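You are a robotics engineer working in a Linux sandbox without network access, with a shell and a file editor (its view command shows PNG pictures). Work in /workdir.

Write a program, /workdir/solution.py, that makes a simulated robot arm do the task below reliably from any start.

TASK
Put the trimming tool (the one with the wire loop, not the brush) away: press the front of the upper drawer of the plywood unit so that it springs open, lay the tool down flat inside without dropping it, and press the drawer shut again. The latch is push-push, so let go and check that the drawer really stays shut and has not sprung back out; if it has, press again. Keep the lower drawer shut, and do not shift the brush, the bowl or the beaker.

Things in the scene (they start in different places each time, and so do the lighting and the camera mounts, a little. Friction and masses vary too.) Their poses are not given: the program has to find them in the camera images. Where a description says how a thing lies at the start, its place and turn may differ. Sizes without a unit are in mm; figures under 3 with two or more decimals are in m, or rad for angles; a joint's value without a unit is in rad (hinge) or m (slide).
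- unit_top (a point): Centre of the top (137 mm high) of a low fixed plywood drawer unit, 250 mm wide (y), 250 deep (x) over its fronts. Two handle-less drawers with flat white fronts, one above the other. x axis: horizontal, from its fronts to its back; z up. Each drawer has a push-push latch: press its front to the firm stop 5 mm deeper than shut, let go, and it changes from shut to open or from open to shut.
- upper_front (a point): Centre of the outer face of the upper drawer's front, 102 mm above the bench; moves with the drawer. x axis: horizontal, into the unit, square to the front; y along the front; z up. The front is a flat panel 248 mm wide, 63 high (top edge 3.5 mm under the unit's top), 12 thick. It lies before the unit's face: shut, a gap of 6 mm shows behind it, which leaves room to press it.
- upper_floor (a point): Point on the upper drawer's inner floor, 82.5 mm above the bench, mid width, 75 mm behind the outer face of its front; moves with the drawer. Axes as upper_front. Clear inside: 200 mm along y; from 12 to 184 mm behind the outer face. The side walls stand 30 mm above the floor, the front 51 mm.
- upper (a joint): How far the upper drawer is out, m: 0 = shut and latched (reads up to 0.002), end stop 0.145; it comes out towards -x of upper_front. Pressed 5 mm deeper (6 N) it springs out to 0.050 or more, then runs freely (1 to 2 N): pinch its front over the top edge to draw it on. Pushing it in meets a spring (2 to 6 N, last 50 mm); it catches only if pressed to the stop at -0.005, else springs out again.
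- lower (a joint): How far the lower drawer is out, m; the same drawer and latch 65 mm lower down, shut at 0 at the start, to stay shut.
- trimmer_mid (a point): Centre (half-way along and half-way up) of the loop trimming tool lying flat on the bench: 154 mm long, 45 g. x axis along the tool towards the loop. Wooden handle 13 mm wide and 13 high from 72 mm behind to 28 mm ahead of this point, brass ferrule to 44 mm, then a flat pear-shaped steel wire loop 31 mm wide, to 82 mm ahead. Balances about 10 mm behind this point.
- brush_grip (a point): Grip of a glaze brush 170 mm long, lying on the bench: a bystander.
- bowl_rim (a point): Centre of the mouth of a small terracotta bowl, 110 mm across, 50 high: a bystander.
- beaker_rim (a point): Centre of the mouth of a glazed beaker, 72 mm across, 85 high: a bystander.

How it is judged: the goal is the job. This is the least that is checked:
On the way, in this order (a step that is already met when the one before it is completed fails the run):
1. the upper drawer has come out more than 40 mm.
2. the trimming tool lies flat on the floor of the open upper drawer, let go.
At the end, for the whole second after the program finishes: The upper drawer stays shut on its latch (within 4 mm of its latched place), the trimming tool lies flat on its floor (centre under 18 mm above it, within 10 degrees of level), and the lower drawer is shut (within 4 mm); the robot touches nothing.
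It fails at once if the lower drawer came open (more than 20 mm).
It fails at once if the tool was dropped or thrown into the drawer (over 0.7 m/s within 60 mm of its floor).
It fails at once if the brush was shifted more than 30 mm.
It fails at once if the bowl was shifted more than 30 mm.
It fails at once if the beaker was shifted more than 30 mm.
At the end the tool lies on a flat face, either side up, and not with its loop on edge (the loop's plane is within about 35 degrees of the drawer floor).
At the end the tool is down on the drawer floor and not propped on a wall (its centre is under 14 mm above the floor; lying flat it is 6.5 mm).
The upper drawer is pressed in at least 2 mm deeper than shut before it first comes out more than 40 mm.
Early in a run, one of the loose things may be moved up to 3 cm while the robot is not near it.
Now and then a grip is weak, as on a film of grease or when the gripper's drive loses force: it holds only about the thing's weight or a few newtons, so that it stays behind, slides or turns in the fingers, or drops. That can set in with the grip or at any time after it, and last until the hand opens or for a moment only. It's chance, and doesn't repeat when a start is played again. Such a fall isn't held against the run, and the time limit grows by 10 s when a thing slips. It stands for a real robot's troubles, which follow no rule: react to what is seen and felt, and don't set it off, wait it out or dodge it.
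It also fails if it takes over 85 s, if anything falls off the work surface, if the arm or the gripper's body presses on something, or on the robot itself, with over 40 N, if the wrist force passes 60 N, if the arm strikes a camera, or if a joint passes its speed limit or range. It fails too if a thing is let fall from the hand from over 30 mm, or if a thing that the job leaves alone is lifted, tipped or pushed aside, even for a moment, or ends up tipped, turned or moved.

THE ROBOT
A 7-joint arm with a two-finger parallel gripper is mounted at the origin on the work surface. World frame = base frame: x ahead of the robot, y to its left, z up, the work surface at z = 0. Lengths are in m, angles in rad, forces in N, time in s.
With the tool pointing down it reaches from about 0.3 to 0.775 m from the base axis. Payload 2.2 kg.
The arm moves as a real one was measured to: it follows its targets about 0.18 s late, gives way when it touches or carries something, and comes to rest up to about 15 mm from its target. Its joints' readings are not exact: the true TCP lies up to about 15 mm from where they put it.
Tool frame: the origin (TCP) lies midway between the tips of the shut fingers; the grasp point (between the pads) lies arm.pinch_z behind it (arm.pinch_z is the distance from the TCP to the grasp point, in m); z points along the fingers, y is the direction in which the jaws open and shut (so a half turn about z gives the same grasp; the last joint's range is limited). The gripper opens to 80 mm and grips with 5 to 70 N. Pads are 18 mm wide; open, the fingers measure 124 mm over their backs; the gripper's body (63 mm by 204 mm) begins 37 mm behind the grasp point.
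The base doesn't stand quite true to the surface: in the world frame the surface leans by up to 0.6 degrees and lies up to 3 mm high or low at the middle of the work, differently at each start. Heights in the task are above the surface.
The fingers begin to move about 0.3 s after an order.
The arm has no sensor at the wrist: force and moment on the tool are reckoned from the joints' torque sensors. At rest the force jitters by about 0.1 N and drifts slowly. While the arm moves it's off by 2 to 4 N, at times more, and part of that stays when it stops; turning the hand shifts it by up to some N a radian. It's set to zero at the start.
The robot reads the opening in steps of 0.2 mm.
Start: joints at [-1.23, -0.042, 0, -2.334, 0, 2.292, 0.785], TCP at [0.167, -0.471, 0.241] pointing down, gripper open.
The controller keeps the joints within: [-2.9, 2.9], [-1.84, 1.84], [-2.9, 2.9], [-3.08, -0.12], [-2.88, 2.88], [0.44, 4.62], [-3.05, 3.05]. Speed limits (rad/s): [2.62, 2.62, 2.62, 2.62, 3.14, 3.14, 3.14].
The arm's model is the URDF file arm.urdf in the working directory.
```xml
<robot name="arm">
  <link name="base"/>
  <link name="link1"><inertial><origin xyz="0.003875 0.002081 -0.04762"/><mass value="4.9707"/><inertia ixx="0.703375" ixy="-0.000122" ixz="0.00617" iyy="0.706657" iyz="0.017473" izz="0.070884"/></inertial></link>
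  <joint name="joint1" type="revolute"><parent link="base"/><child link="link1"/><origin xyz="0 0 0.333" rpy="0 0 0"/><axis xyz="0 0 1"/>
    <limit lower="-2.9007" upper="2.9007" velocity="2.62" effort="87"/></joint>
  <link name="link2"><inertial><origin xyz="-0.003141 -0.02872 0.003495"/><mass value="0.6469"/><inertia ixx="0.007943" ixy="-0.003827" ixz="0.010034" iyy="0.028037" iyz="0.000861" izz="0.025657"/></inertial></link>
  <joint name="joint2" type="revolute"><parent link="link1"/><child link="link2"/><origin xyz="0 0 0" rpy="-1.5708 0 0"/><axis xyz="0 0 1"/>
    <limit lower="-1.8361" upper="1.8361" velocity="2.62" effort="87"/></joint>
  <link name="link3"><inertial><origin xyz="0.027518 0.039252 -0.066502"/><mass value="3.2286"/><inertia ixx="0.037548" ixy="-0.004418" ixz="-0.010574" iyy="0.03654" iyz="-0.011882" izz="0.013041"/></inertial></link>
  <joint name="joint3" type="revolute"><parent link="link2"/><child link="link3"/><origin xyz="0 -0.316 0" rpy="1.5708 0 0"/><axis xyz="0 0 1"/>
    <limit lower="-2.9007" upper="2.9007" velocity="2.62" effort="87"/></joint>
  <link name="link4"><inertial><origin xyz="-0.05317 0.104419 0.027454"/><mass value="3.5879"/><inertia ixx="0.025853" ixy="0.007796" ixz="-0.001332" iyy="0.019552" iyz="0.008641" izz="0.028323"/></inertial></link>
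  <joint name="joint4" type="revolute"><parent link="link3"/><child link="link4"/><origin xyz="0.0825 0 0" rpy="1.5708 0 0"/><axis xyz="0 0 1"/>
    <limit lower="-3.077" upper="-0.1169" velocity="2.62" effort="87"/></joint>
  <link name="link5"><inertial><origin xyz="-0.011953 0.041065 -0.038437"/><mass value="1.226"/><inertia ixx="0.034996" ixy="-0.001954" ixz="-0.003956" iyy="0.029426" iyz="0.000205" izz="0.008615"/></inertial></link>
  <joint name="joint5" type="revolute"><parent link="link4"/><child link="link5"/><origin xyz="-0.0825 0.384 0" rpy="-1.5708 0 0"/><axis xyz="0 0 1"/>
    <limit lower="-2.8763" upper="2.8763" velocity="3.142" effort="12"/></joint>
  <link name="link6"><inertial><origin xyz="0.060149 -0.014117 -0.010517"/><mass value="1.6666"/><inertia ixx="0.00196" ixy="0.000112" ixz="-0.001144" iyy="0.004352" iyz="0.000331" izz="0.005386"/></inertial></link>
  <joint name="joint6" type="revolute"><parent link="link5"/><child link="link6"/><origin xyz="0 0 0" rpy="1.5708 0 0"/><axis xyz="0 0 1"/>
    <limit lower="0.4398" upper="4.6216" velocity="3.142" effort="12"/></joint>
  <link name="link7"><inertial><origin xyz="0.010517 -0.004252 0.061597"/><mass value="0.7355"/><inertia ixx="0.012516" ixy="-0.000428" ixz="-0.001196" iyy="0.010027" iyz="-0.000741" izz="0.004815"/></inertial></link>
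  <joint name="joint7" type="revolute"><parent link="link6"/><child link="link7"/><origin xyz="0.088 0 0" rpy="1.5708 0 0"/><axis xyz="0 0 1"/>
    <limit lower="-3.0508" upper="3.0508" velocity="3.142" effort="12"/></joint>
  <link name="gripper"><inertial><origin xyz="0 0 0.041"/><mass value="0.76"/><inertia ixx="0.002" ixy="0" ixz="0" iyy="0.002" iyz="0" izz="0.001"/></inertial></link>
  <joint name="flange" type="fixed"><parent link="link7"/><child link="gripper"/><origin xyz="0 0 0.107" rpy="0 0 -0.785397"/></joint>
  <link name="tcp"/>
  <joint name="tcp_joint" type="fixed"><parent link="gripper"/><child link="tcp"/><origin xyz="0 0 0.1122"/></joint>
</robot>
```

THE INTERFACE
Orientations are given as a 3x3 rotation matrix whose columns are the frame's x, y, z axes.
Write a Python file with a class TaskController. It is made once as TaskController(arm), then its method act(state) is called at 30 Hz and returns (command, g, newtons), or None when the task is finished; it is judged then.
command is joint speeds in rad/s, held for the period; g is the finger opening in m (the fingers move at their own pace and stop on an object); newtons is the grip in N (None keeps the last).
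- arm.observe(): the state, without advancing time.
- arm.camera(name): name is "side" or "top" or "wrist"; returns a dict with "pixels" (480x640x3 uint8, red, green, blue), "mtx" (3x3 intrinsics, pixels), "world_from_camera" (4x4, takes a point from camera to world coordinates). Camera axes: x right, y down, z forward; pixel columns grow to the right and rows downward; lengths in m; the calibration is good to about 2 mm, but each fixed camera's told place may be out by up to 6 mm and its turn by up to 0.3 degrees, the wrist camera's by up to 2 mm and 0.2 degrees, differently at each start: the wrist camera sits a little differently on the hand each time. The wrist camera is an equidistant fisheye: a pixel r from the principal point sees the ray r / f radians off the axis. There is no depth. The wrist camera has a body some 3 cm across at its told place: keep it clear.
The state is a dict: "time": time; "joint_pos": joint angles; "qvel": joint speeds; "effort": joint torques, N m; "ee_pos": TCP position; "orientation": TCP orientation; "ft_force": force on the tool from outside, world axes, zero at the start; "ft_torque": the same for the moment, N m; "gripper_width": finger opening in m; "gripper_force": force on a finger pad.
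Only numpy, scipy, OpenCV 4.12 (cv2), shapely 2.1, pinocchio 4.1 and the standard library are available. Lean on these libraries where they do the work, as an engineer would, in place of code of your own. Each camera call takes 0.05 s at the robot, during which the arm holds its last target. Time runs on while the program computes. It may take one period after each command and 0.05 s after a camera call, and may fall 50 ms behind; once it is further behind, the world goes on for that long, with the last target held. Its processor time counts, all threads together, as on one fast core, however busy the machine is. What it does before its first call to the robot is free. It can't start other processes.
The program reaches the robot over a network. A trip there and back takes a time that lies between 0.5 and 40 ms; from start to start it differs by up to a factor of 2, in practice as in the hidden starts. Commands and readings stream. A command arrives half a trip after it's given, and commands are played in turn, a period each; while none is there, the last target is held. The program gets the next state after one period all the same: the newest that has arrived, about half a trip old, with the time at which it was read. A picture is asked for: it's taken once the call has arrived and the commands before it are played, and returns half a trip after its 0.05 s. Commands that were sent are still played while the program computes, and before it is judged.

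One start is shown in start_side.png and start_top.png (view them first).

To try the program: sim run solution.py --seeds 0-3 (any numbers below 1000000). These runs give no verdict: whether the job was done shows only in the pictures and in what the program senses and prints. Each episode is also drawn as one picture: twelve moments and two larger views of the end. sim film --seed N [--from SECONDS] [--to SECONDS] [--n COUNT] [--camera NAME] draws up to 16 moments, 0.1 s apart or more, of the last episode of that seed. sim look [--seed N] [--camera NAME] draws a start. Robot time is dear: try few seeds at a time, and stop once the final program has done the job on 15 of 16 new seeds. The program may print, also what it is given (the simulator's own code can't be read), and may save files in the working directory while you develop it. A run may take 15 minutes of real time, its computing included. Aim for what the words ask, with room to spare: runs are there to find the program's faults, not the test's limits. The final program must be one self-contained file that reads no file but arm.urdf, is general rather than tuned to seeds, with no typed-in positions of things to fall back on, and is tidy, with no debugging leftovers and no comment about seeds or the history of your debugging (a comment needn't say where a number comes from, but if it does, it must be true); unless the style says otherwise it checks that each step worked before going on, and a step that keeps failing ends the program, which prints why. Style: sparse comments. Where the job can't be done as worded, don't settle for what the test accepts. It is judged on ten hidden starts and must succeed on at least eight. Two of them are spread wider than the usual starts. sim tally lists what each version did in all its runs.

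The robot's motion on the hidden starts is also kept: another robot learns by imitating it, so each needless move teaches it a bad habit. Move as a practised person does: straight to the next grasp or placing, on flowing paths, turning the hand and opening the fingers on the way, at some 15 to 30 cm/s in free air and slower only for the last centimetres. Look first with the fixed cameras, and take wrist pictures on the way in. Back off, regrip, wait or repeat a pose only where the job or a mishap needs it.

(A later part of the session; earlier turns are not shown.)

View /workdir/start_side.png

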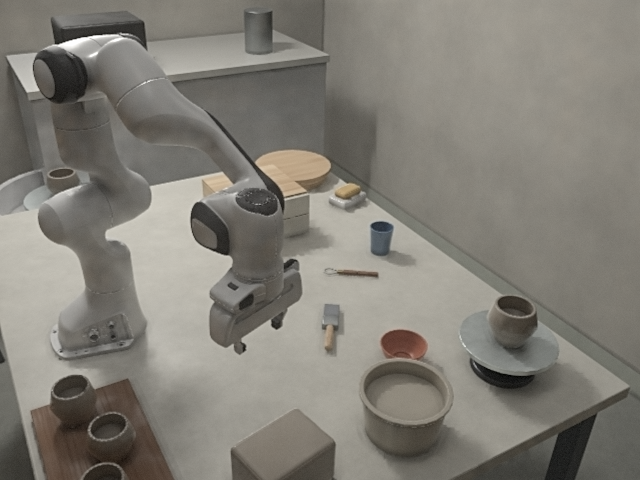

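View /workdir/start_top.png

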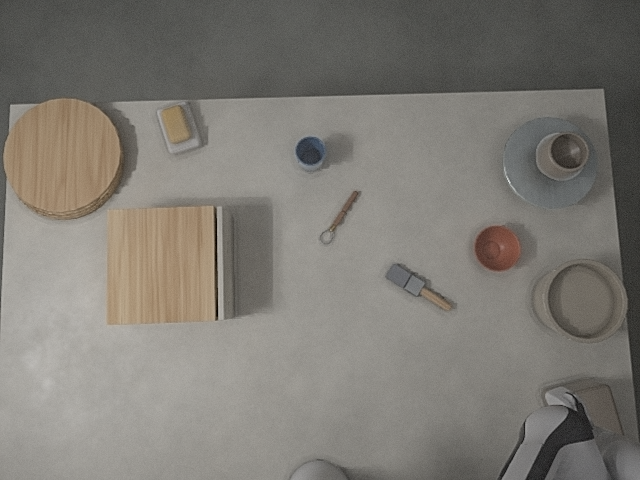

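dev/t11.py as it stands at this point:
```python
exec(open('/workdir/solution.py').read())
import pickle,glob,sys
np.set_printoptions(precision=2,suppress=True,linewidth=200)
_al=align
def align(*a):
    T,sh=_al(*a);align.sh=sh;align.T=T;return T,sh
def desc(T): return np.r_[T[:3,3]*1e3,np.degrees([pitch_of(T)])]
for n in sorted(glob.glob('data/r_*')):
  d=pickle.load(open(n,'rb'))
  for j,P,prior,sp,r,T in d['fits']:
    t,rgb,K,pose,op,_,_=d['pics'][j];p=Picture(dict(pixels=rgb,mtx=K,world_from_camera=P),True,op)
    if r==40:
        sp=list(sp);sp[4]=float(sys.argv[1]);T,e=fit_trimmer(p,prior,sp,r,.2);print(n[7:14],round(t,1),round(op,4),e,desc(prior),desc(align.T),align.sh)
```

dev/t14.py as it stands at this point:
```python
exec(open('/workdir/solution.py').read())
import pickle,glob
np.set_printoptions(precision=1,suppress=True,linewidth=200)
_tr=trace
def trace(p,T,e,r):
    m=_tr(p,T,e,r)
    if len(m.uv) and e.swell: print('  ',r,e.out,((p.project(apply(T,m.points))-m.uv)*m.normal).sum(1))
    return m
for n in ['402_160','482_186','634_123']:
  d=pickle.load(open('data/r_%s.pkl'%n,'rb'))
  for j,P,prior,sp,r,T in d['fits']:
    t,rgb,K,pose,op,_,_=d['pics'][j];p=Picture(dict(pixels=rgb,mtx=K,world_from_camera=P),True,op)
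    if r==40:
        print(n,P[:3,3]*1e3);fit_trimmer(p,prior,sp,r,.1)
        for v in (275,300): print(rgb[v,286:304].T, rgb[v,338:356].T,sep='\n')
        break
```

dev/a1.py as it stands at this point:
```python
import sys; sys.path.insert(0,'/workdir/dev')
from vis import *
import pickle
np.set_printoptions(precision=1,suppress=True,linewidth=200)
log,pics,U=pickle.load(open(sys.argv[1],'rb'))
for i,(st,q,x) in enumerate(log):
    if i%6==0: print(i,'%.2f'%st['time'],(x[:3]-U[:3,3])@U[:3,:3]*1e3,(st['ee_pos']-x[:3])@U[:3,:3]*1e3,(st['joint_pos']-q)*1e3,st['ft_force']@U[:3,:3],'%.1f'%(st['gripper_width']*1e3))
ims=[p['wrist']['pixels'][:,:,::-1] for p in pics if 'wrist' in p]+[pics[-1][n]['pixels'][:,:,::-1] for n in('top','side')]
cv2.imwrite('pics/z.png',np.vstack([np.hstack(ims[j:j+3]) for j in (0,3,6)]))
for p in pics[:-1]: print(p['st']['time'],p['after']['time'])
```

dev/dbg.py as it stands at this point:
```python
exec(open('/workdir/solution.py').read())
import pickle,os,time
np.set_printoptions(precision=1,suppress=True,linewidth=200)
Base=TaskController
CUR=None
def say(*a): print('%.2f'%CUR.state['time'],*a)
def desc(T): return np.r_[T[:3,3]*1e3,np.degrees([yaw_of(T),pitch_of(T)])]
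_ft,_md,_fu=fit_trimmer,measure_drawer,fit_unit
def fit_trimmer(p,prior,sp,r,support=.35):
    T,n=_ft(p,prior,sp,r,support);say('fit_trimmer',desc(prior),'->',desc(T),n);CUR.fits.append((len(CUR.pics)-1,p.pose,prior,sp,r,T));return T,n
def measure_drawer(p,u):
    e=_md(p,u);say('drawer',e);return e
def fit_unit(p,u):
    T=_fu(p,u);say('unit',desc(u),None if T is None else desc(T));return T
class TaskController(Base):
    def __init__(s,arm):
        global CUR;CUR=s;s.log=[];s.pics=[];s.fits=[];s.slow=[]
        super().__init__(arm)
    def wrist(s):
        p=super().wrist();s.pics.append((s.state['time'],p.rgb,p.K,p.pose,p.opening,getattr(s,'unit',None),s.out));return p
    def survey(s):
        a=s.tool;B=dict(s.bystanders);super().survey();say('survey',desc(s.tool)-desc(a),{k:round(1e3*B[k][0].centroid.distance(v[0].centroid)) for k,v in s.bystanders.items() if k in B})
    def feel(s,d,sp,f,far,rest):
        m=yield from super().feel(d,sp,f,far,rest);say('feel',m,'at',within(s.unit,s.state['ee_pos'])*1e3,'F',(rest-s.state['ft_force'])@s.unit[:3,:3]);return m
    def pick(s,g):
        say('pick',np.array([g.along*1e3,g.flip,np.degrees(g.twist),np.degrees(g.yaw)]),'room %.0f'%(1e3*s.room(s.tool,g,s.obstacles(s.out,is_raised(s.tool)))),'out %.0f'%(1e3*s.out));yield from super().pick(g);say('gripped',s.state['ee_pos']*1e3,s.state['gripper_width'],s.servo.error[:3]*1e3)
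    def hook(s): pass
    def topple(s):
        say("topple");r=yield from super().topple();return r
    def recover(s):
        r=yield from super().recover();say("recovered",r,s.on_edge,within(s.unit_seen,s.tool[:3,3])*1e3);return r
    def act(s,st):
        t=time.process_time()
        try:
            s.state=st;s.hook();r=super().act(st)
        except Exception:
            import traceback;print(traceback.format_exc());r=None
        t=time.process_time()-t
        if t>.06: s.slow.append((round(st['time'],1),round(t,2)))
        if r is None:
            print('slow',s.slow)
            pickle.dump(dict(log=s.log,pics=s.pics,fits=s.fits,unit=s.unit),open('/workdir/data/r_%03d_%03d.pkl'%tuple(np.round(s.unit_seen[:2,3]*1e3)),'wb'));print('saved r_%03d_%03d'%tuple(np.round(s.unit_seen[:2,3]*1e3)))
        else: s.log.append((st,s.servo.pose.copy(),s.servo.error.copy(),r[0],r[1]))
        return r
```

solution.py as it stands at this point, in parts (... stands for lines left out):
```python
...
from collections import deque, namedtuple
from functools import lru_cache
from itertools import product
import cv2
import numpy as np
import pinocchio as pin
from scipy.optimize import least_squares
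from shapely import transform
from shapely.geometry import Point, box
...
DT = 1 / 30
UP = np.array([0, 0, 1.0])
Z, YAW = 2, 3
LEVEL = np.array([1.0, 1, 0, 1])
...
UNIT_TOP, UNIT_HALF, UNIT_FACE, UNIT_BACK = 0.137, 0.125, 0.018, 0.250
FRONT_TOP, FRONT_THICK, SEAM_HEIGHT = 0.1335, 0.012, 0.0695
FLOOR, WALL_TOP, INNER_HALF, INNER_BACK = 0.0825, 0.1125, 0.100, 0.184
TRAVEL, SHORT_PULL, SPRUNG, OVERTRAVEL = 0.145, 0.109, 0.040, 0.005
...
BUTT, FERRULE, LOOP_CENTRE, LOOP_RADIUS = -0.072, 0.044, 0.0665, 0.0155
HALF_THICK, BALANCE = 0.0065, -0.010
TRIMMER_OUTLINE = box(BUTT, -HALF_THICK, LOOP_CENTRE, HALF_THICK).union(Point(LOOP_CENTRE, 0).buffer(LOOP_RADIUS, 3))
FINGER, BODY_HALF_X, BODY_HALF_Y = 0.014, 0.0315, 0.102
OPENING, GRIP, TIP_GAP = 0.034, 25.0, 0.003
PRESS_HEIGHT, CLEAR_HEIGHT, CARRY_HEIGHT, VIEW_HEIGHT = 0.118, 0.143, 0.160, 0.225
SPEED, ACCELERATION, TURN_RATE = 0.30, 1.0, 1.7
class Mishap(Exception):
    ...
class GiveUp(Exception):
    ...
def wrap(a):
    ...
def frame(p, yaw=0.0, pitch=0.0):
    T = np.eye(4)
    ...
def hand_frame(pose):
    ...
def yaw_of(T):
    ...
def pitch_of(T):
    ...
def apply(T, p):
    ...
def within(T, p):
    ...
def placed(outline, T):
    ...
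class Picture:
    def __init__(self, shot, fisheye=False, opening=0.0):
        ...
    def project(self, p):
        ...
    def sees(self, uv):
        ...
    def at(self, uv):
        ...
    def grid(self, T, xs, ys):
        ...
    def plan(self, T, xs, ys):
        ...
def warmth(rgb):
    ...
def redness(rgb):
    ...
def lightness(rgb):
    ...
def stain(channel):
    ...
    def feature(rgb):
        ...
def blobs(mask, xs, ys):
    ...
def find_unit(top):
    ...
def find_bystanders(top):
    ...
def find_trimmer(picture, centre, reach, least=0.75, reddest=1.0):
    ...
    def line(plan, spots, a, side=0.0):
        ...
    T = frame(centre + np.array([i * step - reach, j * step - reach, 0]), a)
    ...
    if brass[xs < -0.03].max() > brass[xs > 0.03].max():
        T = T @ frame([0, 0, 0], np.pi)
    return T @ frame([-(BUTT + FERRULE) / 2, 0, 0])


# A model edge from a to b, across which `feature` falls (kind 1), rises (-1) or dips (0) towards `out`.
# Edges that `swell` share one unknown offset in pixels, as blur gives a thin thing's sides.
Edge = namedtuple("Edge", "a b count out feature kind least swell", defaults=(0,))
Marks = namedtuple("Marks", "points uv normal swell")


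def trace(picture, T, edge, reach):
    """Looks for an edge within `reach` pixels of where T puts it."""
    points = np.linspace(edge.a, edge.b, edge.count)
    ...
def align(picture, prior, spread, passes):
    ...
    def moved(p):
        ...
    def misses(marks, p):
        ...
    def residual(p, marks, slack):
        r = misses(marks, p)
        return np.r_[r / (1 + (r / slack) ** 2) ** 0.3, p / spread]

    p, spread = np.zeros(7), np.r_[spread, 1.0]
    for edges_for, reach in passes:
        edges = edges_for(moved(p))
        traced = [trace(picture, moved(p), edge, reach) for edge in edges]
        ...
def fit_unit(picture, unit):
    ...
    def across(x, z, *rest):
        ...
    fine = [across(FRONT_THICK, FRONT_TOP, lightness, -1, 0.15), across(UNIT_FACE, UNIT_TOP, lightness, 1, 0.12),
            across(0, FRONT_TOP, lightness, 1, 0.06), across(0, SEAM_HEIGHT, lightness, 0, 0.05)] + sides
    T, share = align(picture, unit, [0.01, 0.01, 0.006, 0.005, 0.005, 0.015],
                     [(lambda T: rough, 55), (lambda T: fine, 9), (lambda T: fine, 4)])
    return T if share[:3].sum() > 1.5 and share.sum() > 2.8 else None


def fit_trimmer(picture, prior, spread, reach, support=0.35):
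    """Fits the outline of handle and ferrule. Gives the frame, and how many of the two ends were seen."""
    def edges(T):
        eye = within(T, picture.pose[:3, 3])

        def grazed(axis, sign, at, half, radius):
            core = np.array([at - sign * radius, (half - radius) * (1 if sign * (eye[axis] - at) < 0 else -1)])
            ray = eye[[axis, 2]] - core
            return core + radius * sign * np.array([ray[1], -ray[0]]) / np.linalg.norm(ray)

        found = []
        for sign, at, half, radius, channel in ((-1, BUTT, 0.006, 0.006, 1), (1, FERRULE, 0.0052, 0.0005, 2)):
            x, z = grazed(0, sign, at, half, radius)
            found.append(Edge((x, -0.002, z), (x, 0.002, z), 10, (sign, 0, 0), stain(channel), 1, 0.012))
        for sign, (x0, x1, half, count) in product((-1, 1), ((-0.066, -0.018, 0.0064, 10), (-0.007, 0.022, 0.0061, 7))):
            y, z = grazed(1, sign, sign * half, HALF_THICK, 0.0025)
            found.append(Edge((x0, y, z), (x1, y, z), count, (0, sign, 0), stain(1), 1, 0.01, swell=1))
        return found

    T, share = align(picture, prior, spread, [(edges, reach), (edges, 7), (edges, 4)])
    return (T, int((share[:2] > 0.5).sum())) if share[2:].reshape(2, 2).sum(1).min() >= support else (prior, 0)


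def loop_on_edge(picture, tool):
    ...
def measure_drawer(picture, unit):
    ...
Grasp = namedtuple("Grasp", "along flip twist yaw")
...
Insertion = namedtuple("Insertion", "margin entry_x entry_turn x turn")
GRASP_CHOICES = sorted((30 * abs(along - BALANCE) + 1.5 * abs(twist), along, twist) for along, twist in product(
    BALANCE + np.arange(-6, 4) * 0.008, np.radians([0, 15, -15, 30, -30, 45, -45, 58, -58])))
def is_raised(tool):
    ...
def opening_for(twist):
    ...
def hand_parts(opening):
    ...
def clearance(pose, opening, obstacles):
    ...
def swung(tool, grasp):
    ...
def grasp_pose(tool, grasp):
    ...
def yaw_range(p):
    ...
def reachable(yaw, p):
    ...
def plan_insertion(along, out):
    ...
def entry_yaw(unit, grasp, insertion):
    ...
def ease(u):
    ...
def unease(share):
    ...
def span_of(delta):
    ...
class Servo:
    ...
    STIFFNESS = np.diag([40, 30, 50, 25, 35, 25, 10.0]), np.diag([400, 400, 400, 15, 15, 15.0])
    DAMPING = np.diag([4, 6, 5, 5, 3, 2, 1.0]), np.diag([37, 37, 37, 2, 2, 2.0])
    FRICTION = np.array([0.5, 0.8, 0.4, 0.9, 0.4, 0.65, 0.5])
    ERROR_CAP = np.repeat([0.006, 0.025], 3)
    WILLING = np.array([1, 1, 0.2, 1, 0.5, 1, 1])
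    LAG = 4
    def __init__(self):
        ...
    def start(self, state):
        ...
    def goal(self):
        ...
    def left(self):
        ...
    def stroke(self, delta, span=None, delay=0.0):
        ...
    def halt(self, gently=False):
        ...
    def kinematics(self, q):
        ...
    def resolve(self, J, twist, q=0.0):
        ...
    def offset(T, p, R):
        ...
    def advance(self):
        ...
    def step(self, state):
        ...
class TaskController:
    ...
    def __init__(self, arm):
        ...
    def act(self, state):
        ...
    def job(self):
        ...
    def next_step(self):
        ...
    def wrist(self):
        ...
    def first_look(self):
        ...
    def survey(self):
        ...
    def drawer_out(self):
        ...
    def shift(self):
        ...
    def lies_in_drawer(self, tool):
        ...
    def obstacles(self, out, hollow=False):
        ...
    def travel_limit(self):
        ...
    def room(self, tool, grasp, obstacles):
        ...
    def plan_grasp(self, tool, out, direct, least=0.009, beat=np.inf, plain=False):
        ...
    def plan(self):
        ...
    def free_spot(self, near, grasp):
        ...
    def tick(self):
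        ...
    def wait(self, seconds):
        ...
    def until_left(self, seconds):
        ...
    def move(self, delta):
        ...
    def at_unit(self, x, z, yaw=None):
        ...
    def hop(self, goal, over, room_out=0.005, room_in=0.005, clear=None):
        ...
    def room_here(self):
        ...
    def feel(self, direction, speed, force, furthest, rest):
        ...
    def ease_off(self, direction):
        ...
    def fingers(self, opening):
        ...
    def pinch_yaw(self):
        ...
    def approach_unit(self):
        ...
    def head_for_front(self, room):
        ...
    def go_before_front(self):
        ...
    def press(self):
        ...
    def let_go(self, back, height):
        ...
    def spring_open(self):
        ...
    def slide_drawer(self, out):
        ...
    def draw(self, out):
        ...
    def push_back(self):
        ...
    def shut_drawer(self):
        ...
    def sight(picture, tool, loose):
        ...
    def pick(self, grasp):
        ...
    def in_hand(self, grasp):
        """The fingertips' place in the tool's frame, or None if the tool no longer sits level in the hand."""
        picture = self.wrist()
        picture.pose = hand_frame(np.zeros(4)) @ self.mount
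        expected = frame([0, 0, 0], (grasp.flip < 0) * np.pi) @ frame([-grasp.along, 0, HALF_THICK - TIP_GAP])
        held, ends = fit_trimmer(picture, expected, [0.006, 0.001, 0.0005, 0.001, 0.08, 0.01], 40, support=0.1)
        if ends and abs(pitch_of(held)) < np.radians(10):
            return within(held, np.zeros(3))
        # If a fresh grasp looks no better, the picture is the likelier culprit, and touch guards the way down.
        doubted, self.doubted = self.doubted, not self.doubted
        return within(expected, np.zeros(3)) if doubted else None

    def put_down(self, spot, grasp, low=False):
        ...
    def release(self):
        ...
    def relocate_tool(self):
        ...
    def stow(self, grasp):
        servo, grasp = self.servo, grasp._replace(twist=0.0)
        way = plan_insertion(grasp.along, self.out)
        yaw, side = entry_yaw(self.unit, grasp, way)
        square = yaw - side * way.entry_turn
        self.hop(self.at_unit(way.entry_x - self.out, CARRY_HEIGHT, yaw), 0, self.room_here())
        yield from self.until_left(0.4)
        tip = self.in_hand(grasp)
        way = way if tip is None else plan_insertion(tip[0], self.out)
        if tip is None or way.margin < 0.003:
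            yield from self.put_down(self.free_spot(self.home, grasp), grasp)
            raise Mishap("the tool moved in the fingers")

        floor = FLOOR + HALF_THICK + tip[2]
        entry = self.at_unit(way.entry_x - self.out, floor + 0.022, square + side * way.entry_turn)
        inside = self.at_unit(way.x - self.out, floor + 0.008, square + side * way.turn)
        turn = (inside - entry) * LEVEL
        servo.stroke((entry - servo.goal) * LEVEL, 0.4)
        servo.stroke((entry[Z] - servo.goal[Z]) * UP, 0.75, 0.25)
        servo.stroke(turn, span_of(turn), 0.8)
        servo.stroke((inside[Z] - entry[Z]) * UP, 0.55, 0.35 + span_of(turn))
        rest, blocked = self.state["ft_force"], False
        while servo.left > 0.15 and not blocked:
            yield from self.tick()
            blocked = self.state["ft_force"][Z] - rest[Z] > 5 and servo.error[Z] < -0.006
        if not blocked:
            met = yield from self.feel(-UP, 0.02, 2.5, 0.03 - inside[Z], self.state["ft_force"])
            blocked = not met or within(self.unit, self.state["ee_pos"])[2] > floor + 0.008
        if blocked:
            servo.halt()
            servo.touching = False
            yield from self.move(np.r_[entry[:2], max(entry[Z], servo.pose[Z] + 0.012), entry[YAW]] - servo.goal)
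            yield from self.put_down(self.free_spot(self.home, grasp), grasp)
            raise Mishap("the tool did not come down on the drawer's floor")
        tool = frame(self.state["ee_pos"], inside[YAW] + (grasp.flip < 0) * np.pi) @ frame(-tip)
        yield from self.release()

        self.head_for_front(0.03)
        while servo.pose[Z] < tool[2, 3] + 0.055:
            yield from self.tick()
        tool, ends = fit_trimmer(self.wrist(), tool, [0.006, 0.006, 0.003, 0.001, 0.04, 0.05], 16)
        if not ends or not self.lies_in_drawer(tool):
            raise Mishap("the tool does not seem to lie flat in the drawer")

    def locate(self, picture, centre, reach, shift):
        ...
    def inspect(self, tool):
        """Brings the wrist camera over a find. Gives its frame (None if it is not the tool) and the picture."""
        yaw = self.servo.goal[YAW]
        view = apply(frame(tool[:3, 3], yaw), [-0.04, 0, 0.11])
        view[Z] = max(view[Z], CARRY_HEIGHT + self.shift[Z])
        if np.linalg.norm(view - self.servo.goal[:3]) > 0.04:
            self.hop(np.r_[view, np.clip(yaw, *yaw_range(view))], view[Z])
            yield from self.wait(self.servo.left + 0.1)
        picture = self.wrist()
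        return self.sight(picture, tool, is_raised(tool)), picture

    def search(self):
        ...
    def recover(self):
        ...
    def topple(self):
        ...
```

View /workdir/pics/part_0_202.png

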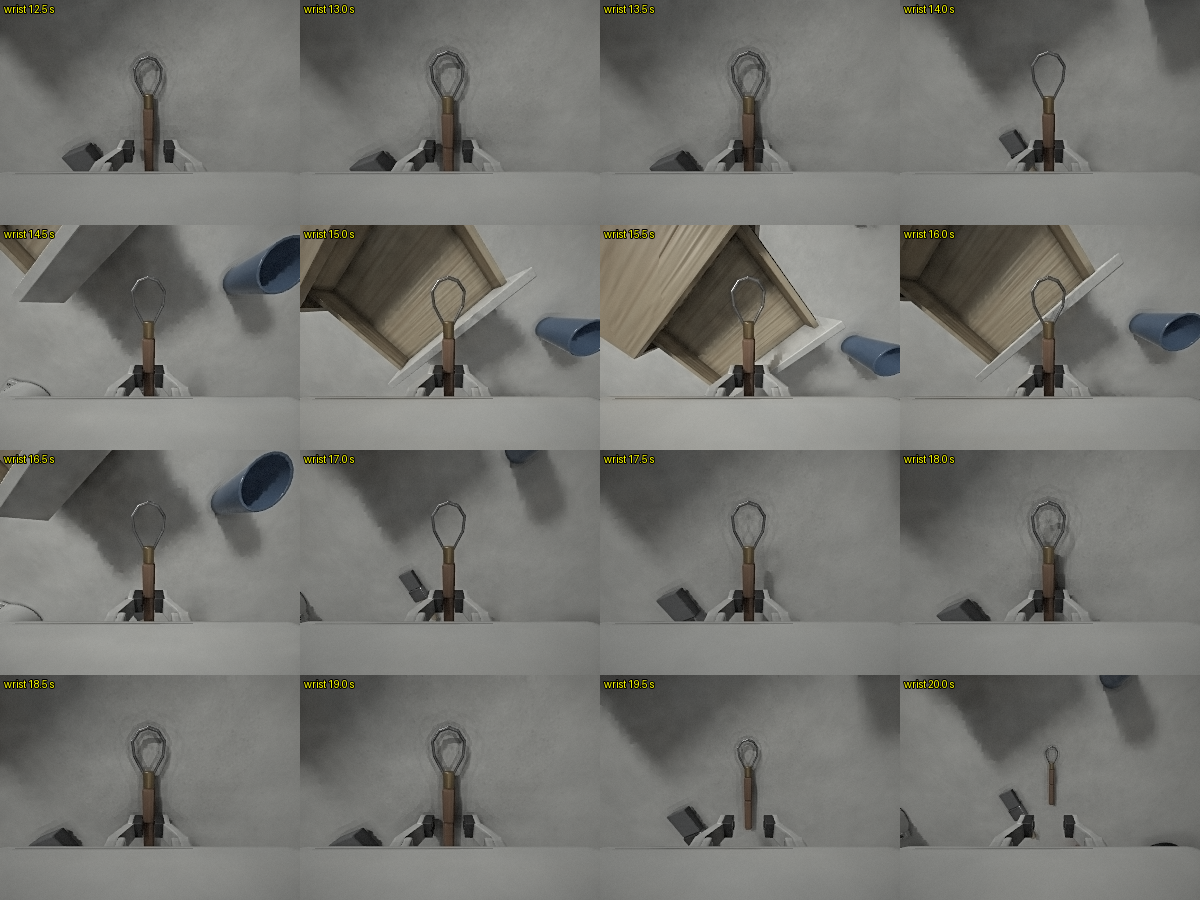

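```bash
cd /workdir && sim run dev/dbg.py --seeds 202 | cut -c1-160; sed -i 's/fit_trimmer(p,prior,sp,r,.2)/fit_trimmer(p,prior,sp,r,.1)/' dev/t11.py; python dev/t11.py .08
```

```text
seed 202: ran (33.32 s, 0.05 s of it while the program computed)
  peaks (forces smoothed over 0.04 s; joint_speed as a share of its limit): {'wrist_N': 15.06, 'joint_speed': 0.49}
  printed:
    3.73 unit [524.2 293.8   0.   95.8  -0. ] [538.4 293.9   6.   96.9   0.3]
    5.67 feel True at [ -8.4   0.  118.9] F [13.2 -2.3 -3.8]
    6.67 survey [-15.9  14.7   0.    0.    0. ] {'beaker': 0, 'bowl': 1, 'brush': 1}
    6.67 drawer 0.051999999999999866
    9.21 feel True at [-139.4    3.8  117.8] F [-5.5 -3.2  0.2]
    9.47 survey [-0.1 -0.4  0.  -0.1  0. ] {'beaker': 0, 'bowl': 0, 'brush': 0}
    9.66 pick [-10.    1.    0.   63.4] room 38 out 145
    11.19 fit_trimmer [ 517.1 -136.8   12.5   63.9   -0. ] -> [ 517.6 -135.1   11.6   64.    -0. ] 2
    11.91 fit_trimmer [ 517.6 -135.1   11.6   64.    -0. ] -> [ 515.9 -132.6   11.7   64.1   -0. ] 2
    13.29 gripped [ 512.1 -141.9    8.8] 0.012717 [-0.6  0.3 -0.6]
    15.06 fit_trimmer [10.   0.   3.5  0.  -0. ] -> [12.   1.2  3.5  0.2  0.3] 0
    18.48 feel True at [-441.9   55.6    0.7] F [-0.4 -0.2 -3.2]
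    18.9 s: the tool moved in the fingers; looking again
    20.21 fit_trimmer [ 541.6 -147.3   12.5   63.2   -0. ] -> [ 542.1 -145.6   11.6   63.2   -0. ] 2
    20.21 recovered False False [-437.8   40.4    6.5]
    20.21 pick [-10.    1.    0.   63.2] room 56 out 145
    20.68 fit_trimmer [ 541.5 -147.3   12.5   63.2   -0. ] -> [ 541.9 -145.5   11.6   63.2   -0. ] 2
    21.37 fit_trimmer [ 541.9 -145.5   11.6   63.2   -0. ] -> [ 541.3 -142.9   11.8   63.4   -0. ] 2
    22.72 gripped [ 537.4 -151.2    8.8] 0.012717 [-0.5 -0.6 -0.5]
    24.52 fit_trimmer [10.   0.   3.5  0.  -0. ] -> [11.5  1.2  3.5  0.2  0.2] 1
    27.17 feel True at [-62.2  -0.7  82.6] F [-0.2 -0.8 -6.8]
    28.07 fit_trimmer [547.1 244.3  92.5  79.9  -0. ] -> [548.7 242.3  96.3  79.4  -0.8] 2
    30.62 feel True at [ -5.2  -0.6 120.6] F [12.5  0.6 -2.8]
    31.92 drawer 0.0
    31.9 s: the tool is put away and the drawer stays shut
    slow [(0.0, 0.15), (20.2, 0.08)]
    saved r_524_294
seed 202 drawn, picture: /workdir/pics/film_63_202.png
1 run
402_160 15.2 0.0138 0 [10.   0.   3.5 -0. ] [10.   0.   3.5 -0. ] [0. 0. 0. 0. 0. 0.]
402_160 37.7 0.0129 1 [10.   0.   3.5 -0. ] [ 9.79 -0.2   3.59 -1.97] [0.   1.   0.   0.57 0.   0.57]
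430_148 29.4 0.0129 1 [-34.    0.    3.5  -0. ] [-31.24   0.25   3.52   2.23] [1.  0.  0.4 0.  0.4 0. ]
477_267 17.0 0.0129 1 [-10.    0.    3.5  -0. ] [-10.28   1.72   3.49   0.78] [1.  0.  0.8 0.  0.8 0. ]
482_186 14.4 0.0129 1 [10.   0.   4.5 -0. ] [ 8.62 -0.12  4.56 -1.22] [0.   1.   0.   0.43 0.   0.43]
484_246 18.6 0.0127 1 [10.   0.   3.5 -0. ] [10.47 -0.44  3.57 -1.87] [0.   1.   0.   0.57 0.   0.57]
493_085 13.2 0.019 0 [10.   0.   3.5 -0. ] [10.   0.   3.5 -0. ] [0. 0. 0. 0. 0. 0.]
493_085 35.5 0.0129 1 [10.   0.   3.5 -0. ] [ 8.52  1.29  3.55 -1.09] [0.   1.   0.   0.57 0.   0.43]
508_238 16.5 0.0127 1 [10.   0.   3.5 -0. ] [ 7.01 -0.67  3.55 -1.51] [0.   0.7  0.   0.43 0.   0.43]
515_151 14.8 0.0127 1 [-10.    0.    3.5  -0. ] [-7.72 -0.66  3.46  0.7 ] [1.  0.  0.8 0.  0.7 0. ]
523_136 22.0 0.0129 1 [-10.    0.    3.5  -0. ] [-12.21  -0.13   3.48  -0.18] [1.  0.  0.8 0.  0.8 0. ]
524_294 15.1 0.0127 0 [10.   0.   3.5 -0. ] [12.03  1.16  3.5   0.28] [0.   0.5  0.   0.57 0.   0.57]
524_294 24.5 0.0127 1 [10.   0.   3.5 -0. ] [11.48  1.17  3.51  0.21] [0.   0.7  0.   0.57 0.   0.57]
541_190 20.0 0.0129 1 [10.   0.   3.5 -0. ] [ 8.93 -1.49  3.53 -0.91] [0.   1.   0.   0.57 0.   0.57]
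542_258 16.1 0.0129 1 [-10.    0.    3.5  -0. ] [-12.48   0.77   3.52  -1.7 ] [0.9 0.  0.8 0.  0.8 0. ]
548_223 14.2 0.0173 0 [-10.    0.    3.5  -0. ] [-11.91  -2.38   3.58   5.93] [0.  0.  0.  0.  0.1 0. ]
548_223 32.1 0.0129 1 [-10.    0.    3.5  -0. ] [-12.49   0.89   3.48  -0.18] [1.  0.  0.8 0.  0.8 0. ]
566_159 21.6 0.0127 0 [10.   0.   3.5 -0. ] [9.76 0.66 3.49 0.44] [0.   1.   0.   0.57 0.   0.  ]
566_252 14.9 0.0127 1 [-10.    0.    3.5  -0. ] [-8.18 -0.49  3.42 -3.38] [1.  0.  0.9 0.  0.9 0. ]
634_123 15.5 0.0129 1 [10.   0.   3.5 -0. ] [10.09  0.23  3.56 -1.98] [0.   1.   0.   0.57 0.   0.57]
635_060 19.6 0.0129 1 [10.   0.   3.5 -0. ] [ 9.07  0.07  3.54 -1.34] [0.   1.   0.   0.57 0.   0.57]
```

```bash
cd /workdir && cat > dev/t14.py <<'E'
exec(open('/workdir/solution.py').read())
import pickle,glob
np.set_printoptions(precision=1,suppress=True,linewidth=200)
_tr=trace
def trace(p,T,e,r):
    m=_tr(p,T,e,r)
    if len(m.uv): print('  ',r,e.out,((p.project(apply(T,m.points))-m.uv)*m.normal).sum(1))
    return m
ims=[]
for n in ['524_294','566_159','508_238']:
  d=pickle.load(open('data/r_%s.pkl'%n,'rb'))
  for j,P,prior,sp,r,T in d['fits']:
    t,rgb,K,pose,op,_,_=d['pics'][j];p=Picture(dict(pixels=rgb,mtx=K,world_from_camera=P),True,op)
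    if r==40:
        sp=list(sp);sp[4]=.08
        print(n);fit_trimmer(p,prior,sp,r,.1);ims.append(cv2.resize(rgb[140:340,260:380,::-1],None,fx=4,fy=4,interpolation=0))
        break
cv2.imwrite('pics/z.png',np.hstack(ims))
E
python dev/t14.py
```

View /workdir/pics/z.png

```text
524_294
   40 (1, 0, 0) [-8.  -8.  -8.  -8.1 -8.2 -8.2 -8.1 -8.1 -3.8 -3.9]
   40 (0, -1, 0) [4.4 4.3 4.3 4.8]
   40 (0, 1, 0) [-4.3 -4.6 -4.8 -5. ]
   7 (1, 0, 0) [-0.7 -0.9 -0.9 -0.9 -0.8 -0.8  3.7  3.6  3.4  3.2]
   7 (0, -1, 0) [0.2 0.5 0.5 0.7]
   7 (0, 1, 0) [-0.2 -0.2  0.1  0. ]
   4 (1, 0, 0) [-0.2 -0.2 -0.5 -0.3 -0.3  4.1  3.9  3.8  3.7  3.6]
   4 (0, -1, 0) [-0.4  0.5  0.  -0. ]
   4 (0, 1, 0) [ 0.1 -0.2  0.1  0.2]
566_159
   40 (1, 0, 0) [1.5 1.6 1.3 0.8 0.6 0.6 0.6 0.5 0.6 0.7]
   40 (0, -1, 0) [-16.7 -23.9 -32.5]
   40 (0, 1, 0) [-4.3 -4.2 -4.3 -4.6]
   7 (1, 0, 0) [ 3.2  4.7  1.9  1.6  1.   0.8  0.8  0.8  0.  -0. ]
   7 (0, 1, 0) [-5.2 -6.4]
   4 (1, 0, 0) [-0.1 -0.2 -0.1 -0.8 -1.  -1.  -1.2 -1.1 -1.1 -1.1]
   4 (0, -1, 0) [3.5 3.6 3.9 4.1]
508_238
   40 (1, 0, 0) [-18.3 -18.   12.6  12.4  12.4  12.2  12.   12.   11.9  11.7]
   40 (0, -1, 0) [-3.8 -4.5 -3.9 -3.9]
   40 (0, 1, 0) [1.6 1.6 1.5 1.8]
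   7 (1, 0, 0) [1.  0.9 0.8 0.4 0.3 0.2 0.  5.2 5.2 5.1]
   7 (0, -1, 0) [-0.9 -1.2 -0.6]
   7 (0, 1, 0) [-0.8 -1.1 -1. ]
   4 (1, 0, 0) [ 0.2  0.1 -0.  -0.4 -0.6 -0.8 -0.9  4.5  4.4]
   4 (0, -1, 0) [-0.6 -1.3 -0.6]
   4 (0, 1, 0) [-0.7 -1.  -1. ]
```

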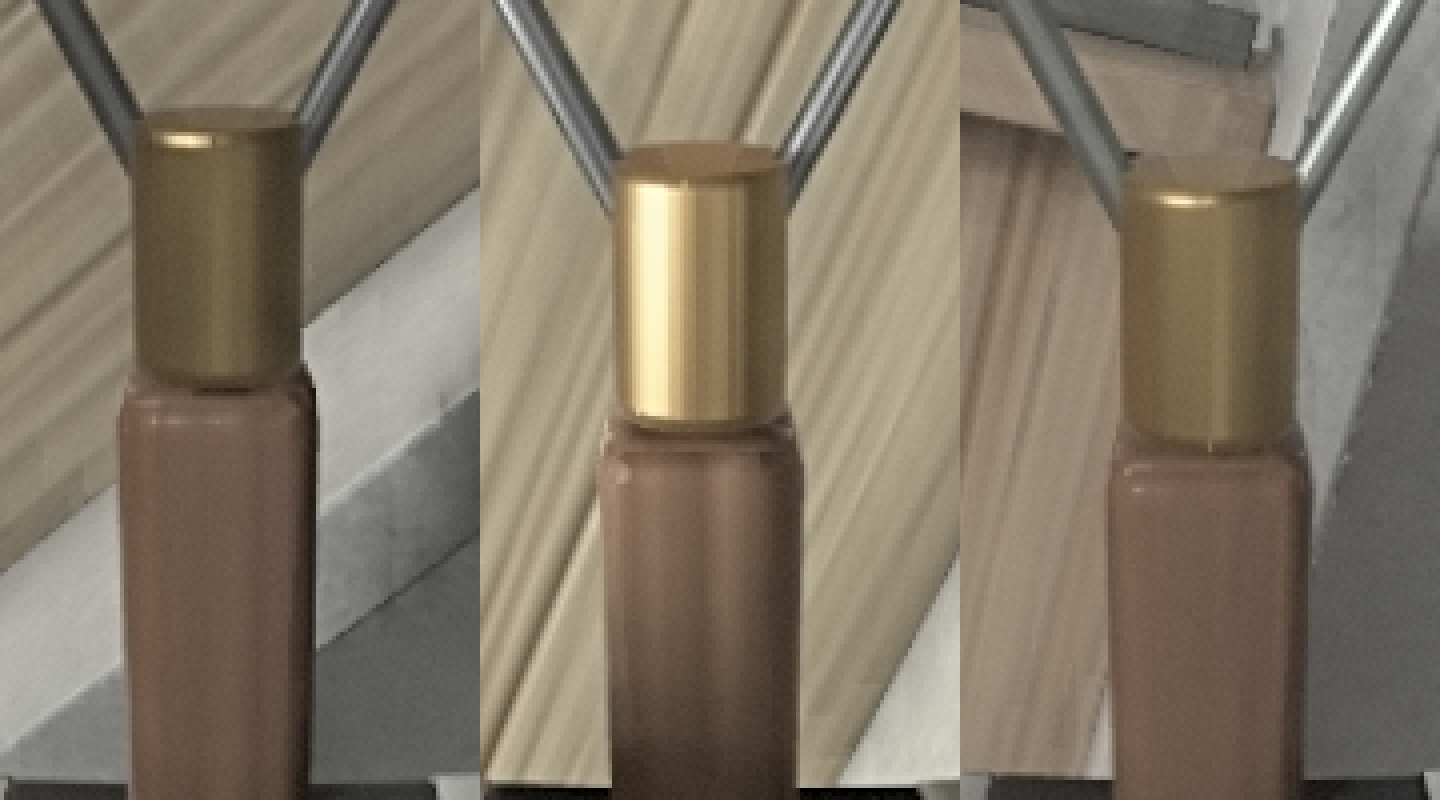

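```bash
cd /workdir && python - <<'E'
exec(open('dev/ed.py').read())
rep('''Edge = namedtuple("Edge", "a b count out feature kind least swell", defaults=(0,))''','''Edge = namedtuple("Edge", "a b count out feature kind least swell reach", defaults=(0, np.inf))''')
rep("trace(picture, moved(p), edge, reach) for edge in edges]","trace(picture, moved(p), edge, min(reach, edge.reach)) for edge in edges]")
rep("def fit_trimmer(picture, prior, spread, reach, support=0.35):","def fit_trimmer(picture, prior, spread, reach, held=False):")
rep("stain(1), 1, 0.01, swell=1))","stain(1), 1, 0.01, 1, 11 if held else reach))")
rep('''    return (T, int((share[:2] > 0.5).sum())) if share[2:].reshape(2, 2).sum(1).min() >= support else (prior, 0)
''','''    ends, sides = share[:2], share[2:].reshape(2, 2).sum(1)
    if held:
        # The fingers hide most of a held tool.
        return T, int(ends.max() > 0.25 and sides.max() > 0.25)
    return (T, int((ends > 0.5).sum())) if sides.min() > 0.35 else (prior, 0)
''')
a=s.index("        picture = self.wrist()\n        picture.pose = hand_frame");b=s.index("        # If a fresh grasp")
s=s[:a]+'''        expected = frame([0, 0, 0], (grasp.flip < 0) * np.pi) @ frame([-grasp.along, 0, HALF_THICK - TIP_GAP])
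        for _ in range(2):
            picture = self.wrist()
            picture.pose = hand_frame(np.zeros(4)) @ self.mount
            tool, ends = fit_trimmer(picture, expected, [0.006, 0.001, 0.0005, 0.001, 0.08, 0.01], 40, held=True)
            if ends and abs(pitch_of(tool)) < np.radians(10):
                return within(tool, np.zeros(3))
            yield from self.wait(0.3)
'''+s[b:]
rep("tip = self.in_hand(grasp)","tip = yield from self.in_hand(grasp)")
save()
s=open('dev/dbg.py').read()
s=s.replace("support=.35","held=False").replace("r,support)","r,held)")
open('dev/dbg.py','w').write(s)
E
sed -i 's/fit_trimmer(p,prior,sp,r,.1)/fit_trimmer(p,prior,sp,r,True)/' dev/t11.py; python dev/t11.py .08; awk 'length>120{print FILENAME": "FNR": "length}' solution.py
cat > dev/t17.py <<'E'
exec(open('/workdir/solution.py').read())
import pickle,glob,sys
np.set_printoptions(precision=2,suppress=True,linewidth=200)
_al=align
def align(*a):
    T,sh=_al(*a);align.sh=sh;align.T=T;return T,sh
for n in sorted(glob.glob('data/r_*')):
  d=pickle.load(open(n,'rb'))
  for j,P,prior,sp,r,T in d['fits']:
    t,rgb,K,pose,op,U,_=d['pics'][j];p=Picture(dict(pixels=rgb,mtx=K,world_from_camera=P),True,op)
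    if r!=40:
        T,e=fit_trimmer(p,prior,sp,r);sh=align.sh
        if r==16 or e<2 or sh[2:].reshape(2,2).sum(1).min()<.9: print(n[7:14],round(t,1),r,e,sh,(within(U,T[:3,3])[2]*1e3-89).round(1),np.degrees(pitch_of(T)).round(1))
E
python dev/t17.py
```

```text
402_160 15.2 0.0138 0 [10.   0.   3.5 -0. ] [10.   0.   3.5 -0. ] [0. 0. 0. 0. 0. 0.]
402_160 37.7 0.0129 1 [10.   0.   3.5 -0. ] [ 9.8  -0.23  3.6  -2.1 ] [0.   1.   0.   0.57 0.   0.57]
430_148 29.4 0.0129 1 [-34.    0.    3.5  -0. ] [-31.24   0.24   3.52   2.25] [1.  0.  0.4 0.  0.4 0. ]
477_267 17.0 0.0129 1 [-10.    0.    3.5  -0. ] [-10.3    1.76   3.49   0.64] [1.  0.  0.8 0.  0.8 0. ]
482_186 14.4 0.0129 1 [10.   0.   4.5 -0. ] [ 8.63 -0.09  4.56 -1.28] [0.   1.   0.   0.43 0.   0.43]
484_246 18.6 0.0127 1 [10.   0.   3.5 -0. ] [10.48 -0.42  3.56 -1.93] [0.   1.   0.   0.57 0.   0.57]
493_085 13.2 0.019 0 [10.   0.   3.5 -0. ] [10.   0.   3.5 -0. ] [0. 0. 0. 0. 0. 0.]
493_085 35.5 0.0129 1 [10.   0.   3.5 -0. ] [ 8.54  1.32  3.54 -1.29] [0.   1.   0.   0.57 0.   0.43]
508_238 16.5 0.0127 1 [10.   0.   3.5 -0. ] [ 7.03 -0.66  3.55 -1.72] [0.   0.7  0.   0.43 0.   0.43]
515_151 14.8 0.0127 1 [-10.    0.    3.5  -0. ] [-7.76 -0.65  3.46  0.69] [1.  0.  0.8 0.  0.7 0. ]
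523_136 22.0 0.0129 1 [-10.    0.    3.5  -0. ] [-12.23  -0.16   3.48   0.  ] [1.  0.  0.8 0.  0.8 0. ]
524_294 15.1 0.0127 1 [10.   0.   3.5 -0. ] [12.04  1.2   3.49  0.62] [0.   0.6  0.   0.57 0.   0.57]
524_294 24.5 0.0127 1 [10.   0.   3.5 -0. ] [11.48  1.13  3.52 -0.1 ] [0.   0.6  0.   0.57 0.   0.57]
541_190 20.0 0.0129 1 [10.   0.   3.5 -0. ] [ 8.9  -1.49  3.53 -0.52] [0.   1.   0.   0.57 0.   0.57]
542_258 16.1 0.0129 1 [-10.    0.    3.5  -0. ] [-12.45   0.78   3.52  -1.72] [0.9 0.  0.8 0.  0.8 0. ]
548_223 14.2 0.0173 0 [-10.    0.    3.5  -0. ] [-10.23  -1.08   3.53   2.41] [0.  0.  0.  0.  0.2 0. ]
548_223 32.1 0.0129 1 [-10.    0.    3.5  -0. ] [-12.35   0.98   3.48   0.66] [1.  0.  0.8 0.  0.8 0. ]
566_159 21.6 0.0127 1 [10.   0.   3.5 -0. ] [ 9.89  0.89  3.55 -0.93] [0.   1.   0.   0.57 0.   0.57]
566_252 14.9 0.0127 1 [-10.    0.    3.5  -0. ] [-8.18 -0.47  3.42 -3.39] [1.  0.  0.9 0.  0.9 0. ]
634_123 15.5 0.0129 1 [10.   0.   3.5 -0. ] [10.08  0.22  3.56 -1.87] [0.   1.   0.   0.57 0.   0.57]
635_060 19.6 0.0129 1 [10.   0.   3.5 -0. ] [ 9.07  0.07  3.54 -1.31] [0.   1.   0.   0.57 0.   0.57]
402_160 41.0 16 2 [1. 1. 1. 1. 1. 1.] 3.5 0.8
430_148 26.5 12 1 [1. 0. 1. 1. 1. 1.] -82.0 -0.0
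430_148 33.1 16 1 [1.   0.   1.   0.71 1.   1.  ] 0.9 -1.0
481_267 4.0 12 1 [0.  1.  0.7 1.  0.6 1. ] -80.1 -0.0
481_267 11.1 12 1 [1. 0. 1. 1. 1. 1.] -83.1 -0.0
482_186 18.0 16 2 [1.   1.   1.   0.14 1.   1.  ] 2.7 -0.3
483_186 4.8 12 1 [0.   1.   0.7  0.43 0.7  1.  ] -77.8 -0.0
483_186 12.1 12 1 [1.   0.   1.   0.57 1.   1.  ] -80.0 -0.0
484_246 22.0 16 2 [1.   0.7  0.9  0.43 1.   1.  ] 3.1 -1.2
493_085 22.4 12 1 [0.   1.   1.   0.43 1.   1.  ] -82.0 -0.0
493_085 39.0 16 2 [1. 1. 1. 1. 1. 1.] 1.7 0.3
500_203 4.9 12 1 [0.  1.  0.7 1.  0.7 1. ] -74.1 -0.0
508_238 19.8 16 2 [1.  0.9 1.  1.  1.  1. ] 2.7 -1.3
523_136 2.4 14 1 [1. 0. 1. 1. 1. 1.] -84.3 -0.0
523_136 25.3 16 2 [1. 1. 1. 1. 1. 1.] 1.0 -0.8
524_294 28.1 16 2 [1. 1. 1. 1. 1. 1.] 1.0 -0.8
541_190 23.3 16 2 [1. 1. 1. 1. 1. 1.] 2.8 -0.8
548_223 35.6 16 1 [0. 1. 1. 1. 1. 1.] -1.6 -1.7
563_139 4.8 12 1 [0.  1.  0.7 1.  0.7 1. ] -76.4 -0.0
563_139 12.1 12 1 [1. 0. 1. 1. 1. 1.] -79.1 -0.0
566_159 24.8 16 2 [1. 1. 1. 1. 1. 1.] 3.7 -0.9
634_123 19.2 16 2 [1.  1.  1.  1.  0.8 1. ] -0.5 -1.3
635_060 22.9 16 2 [1. 1. 1. 1. 1. 1.] 2.0 -0.9
```

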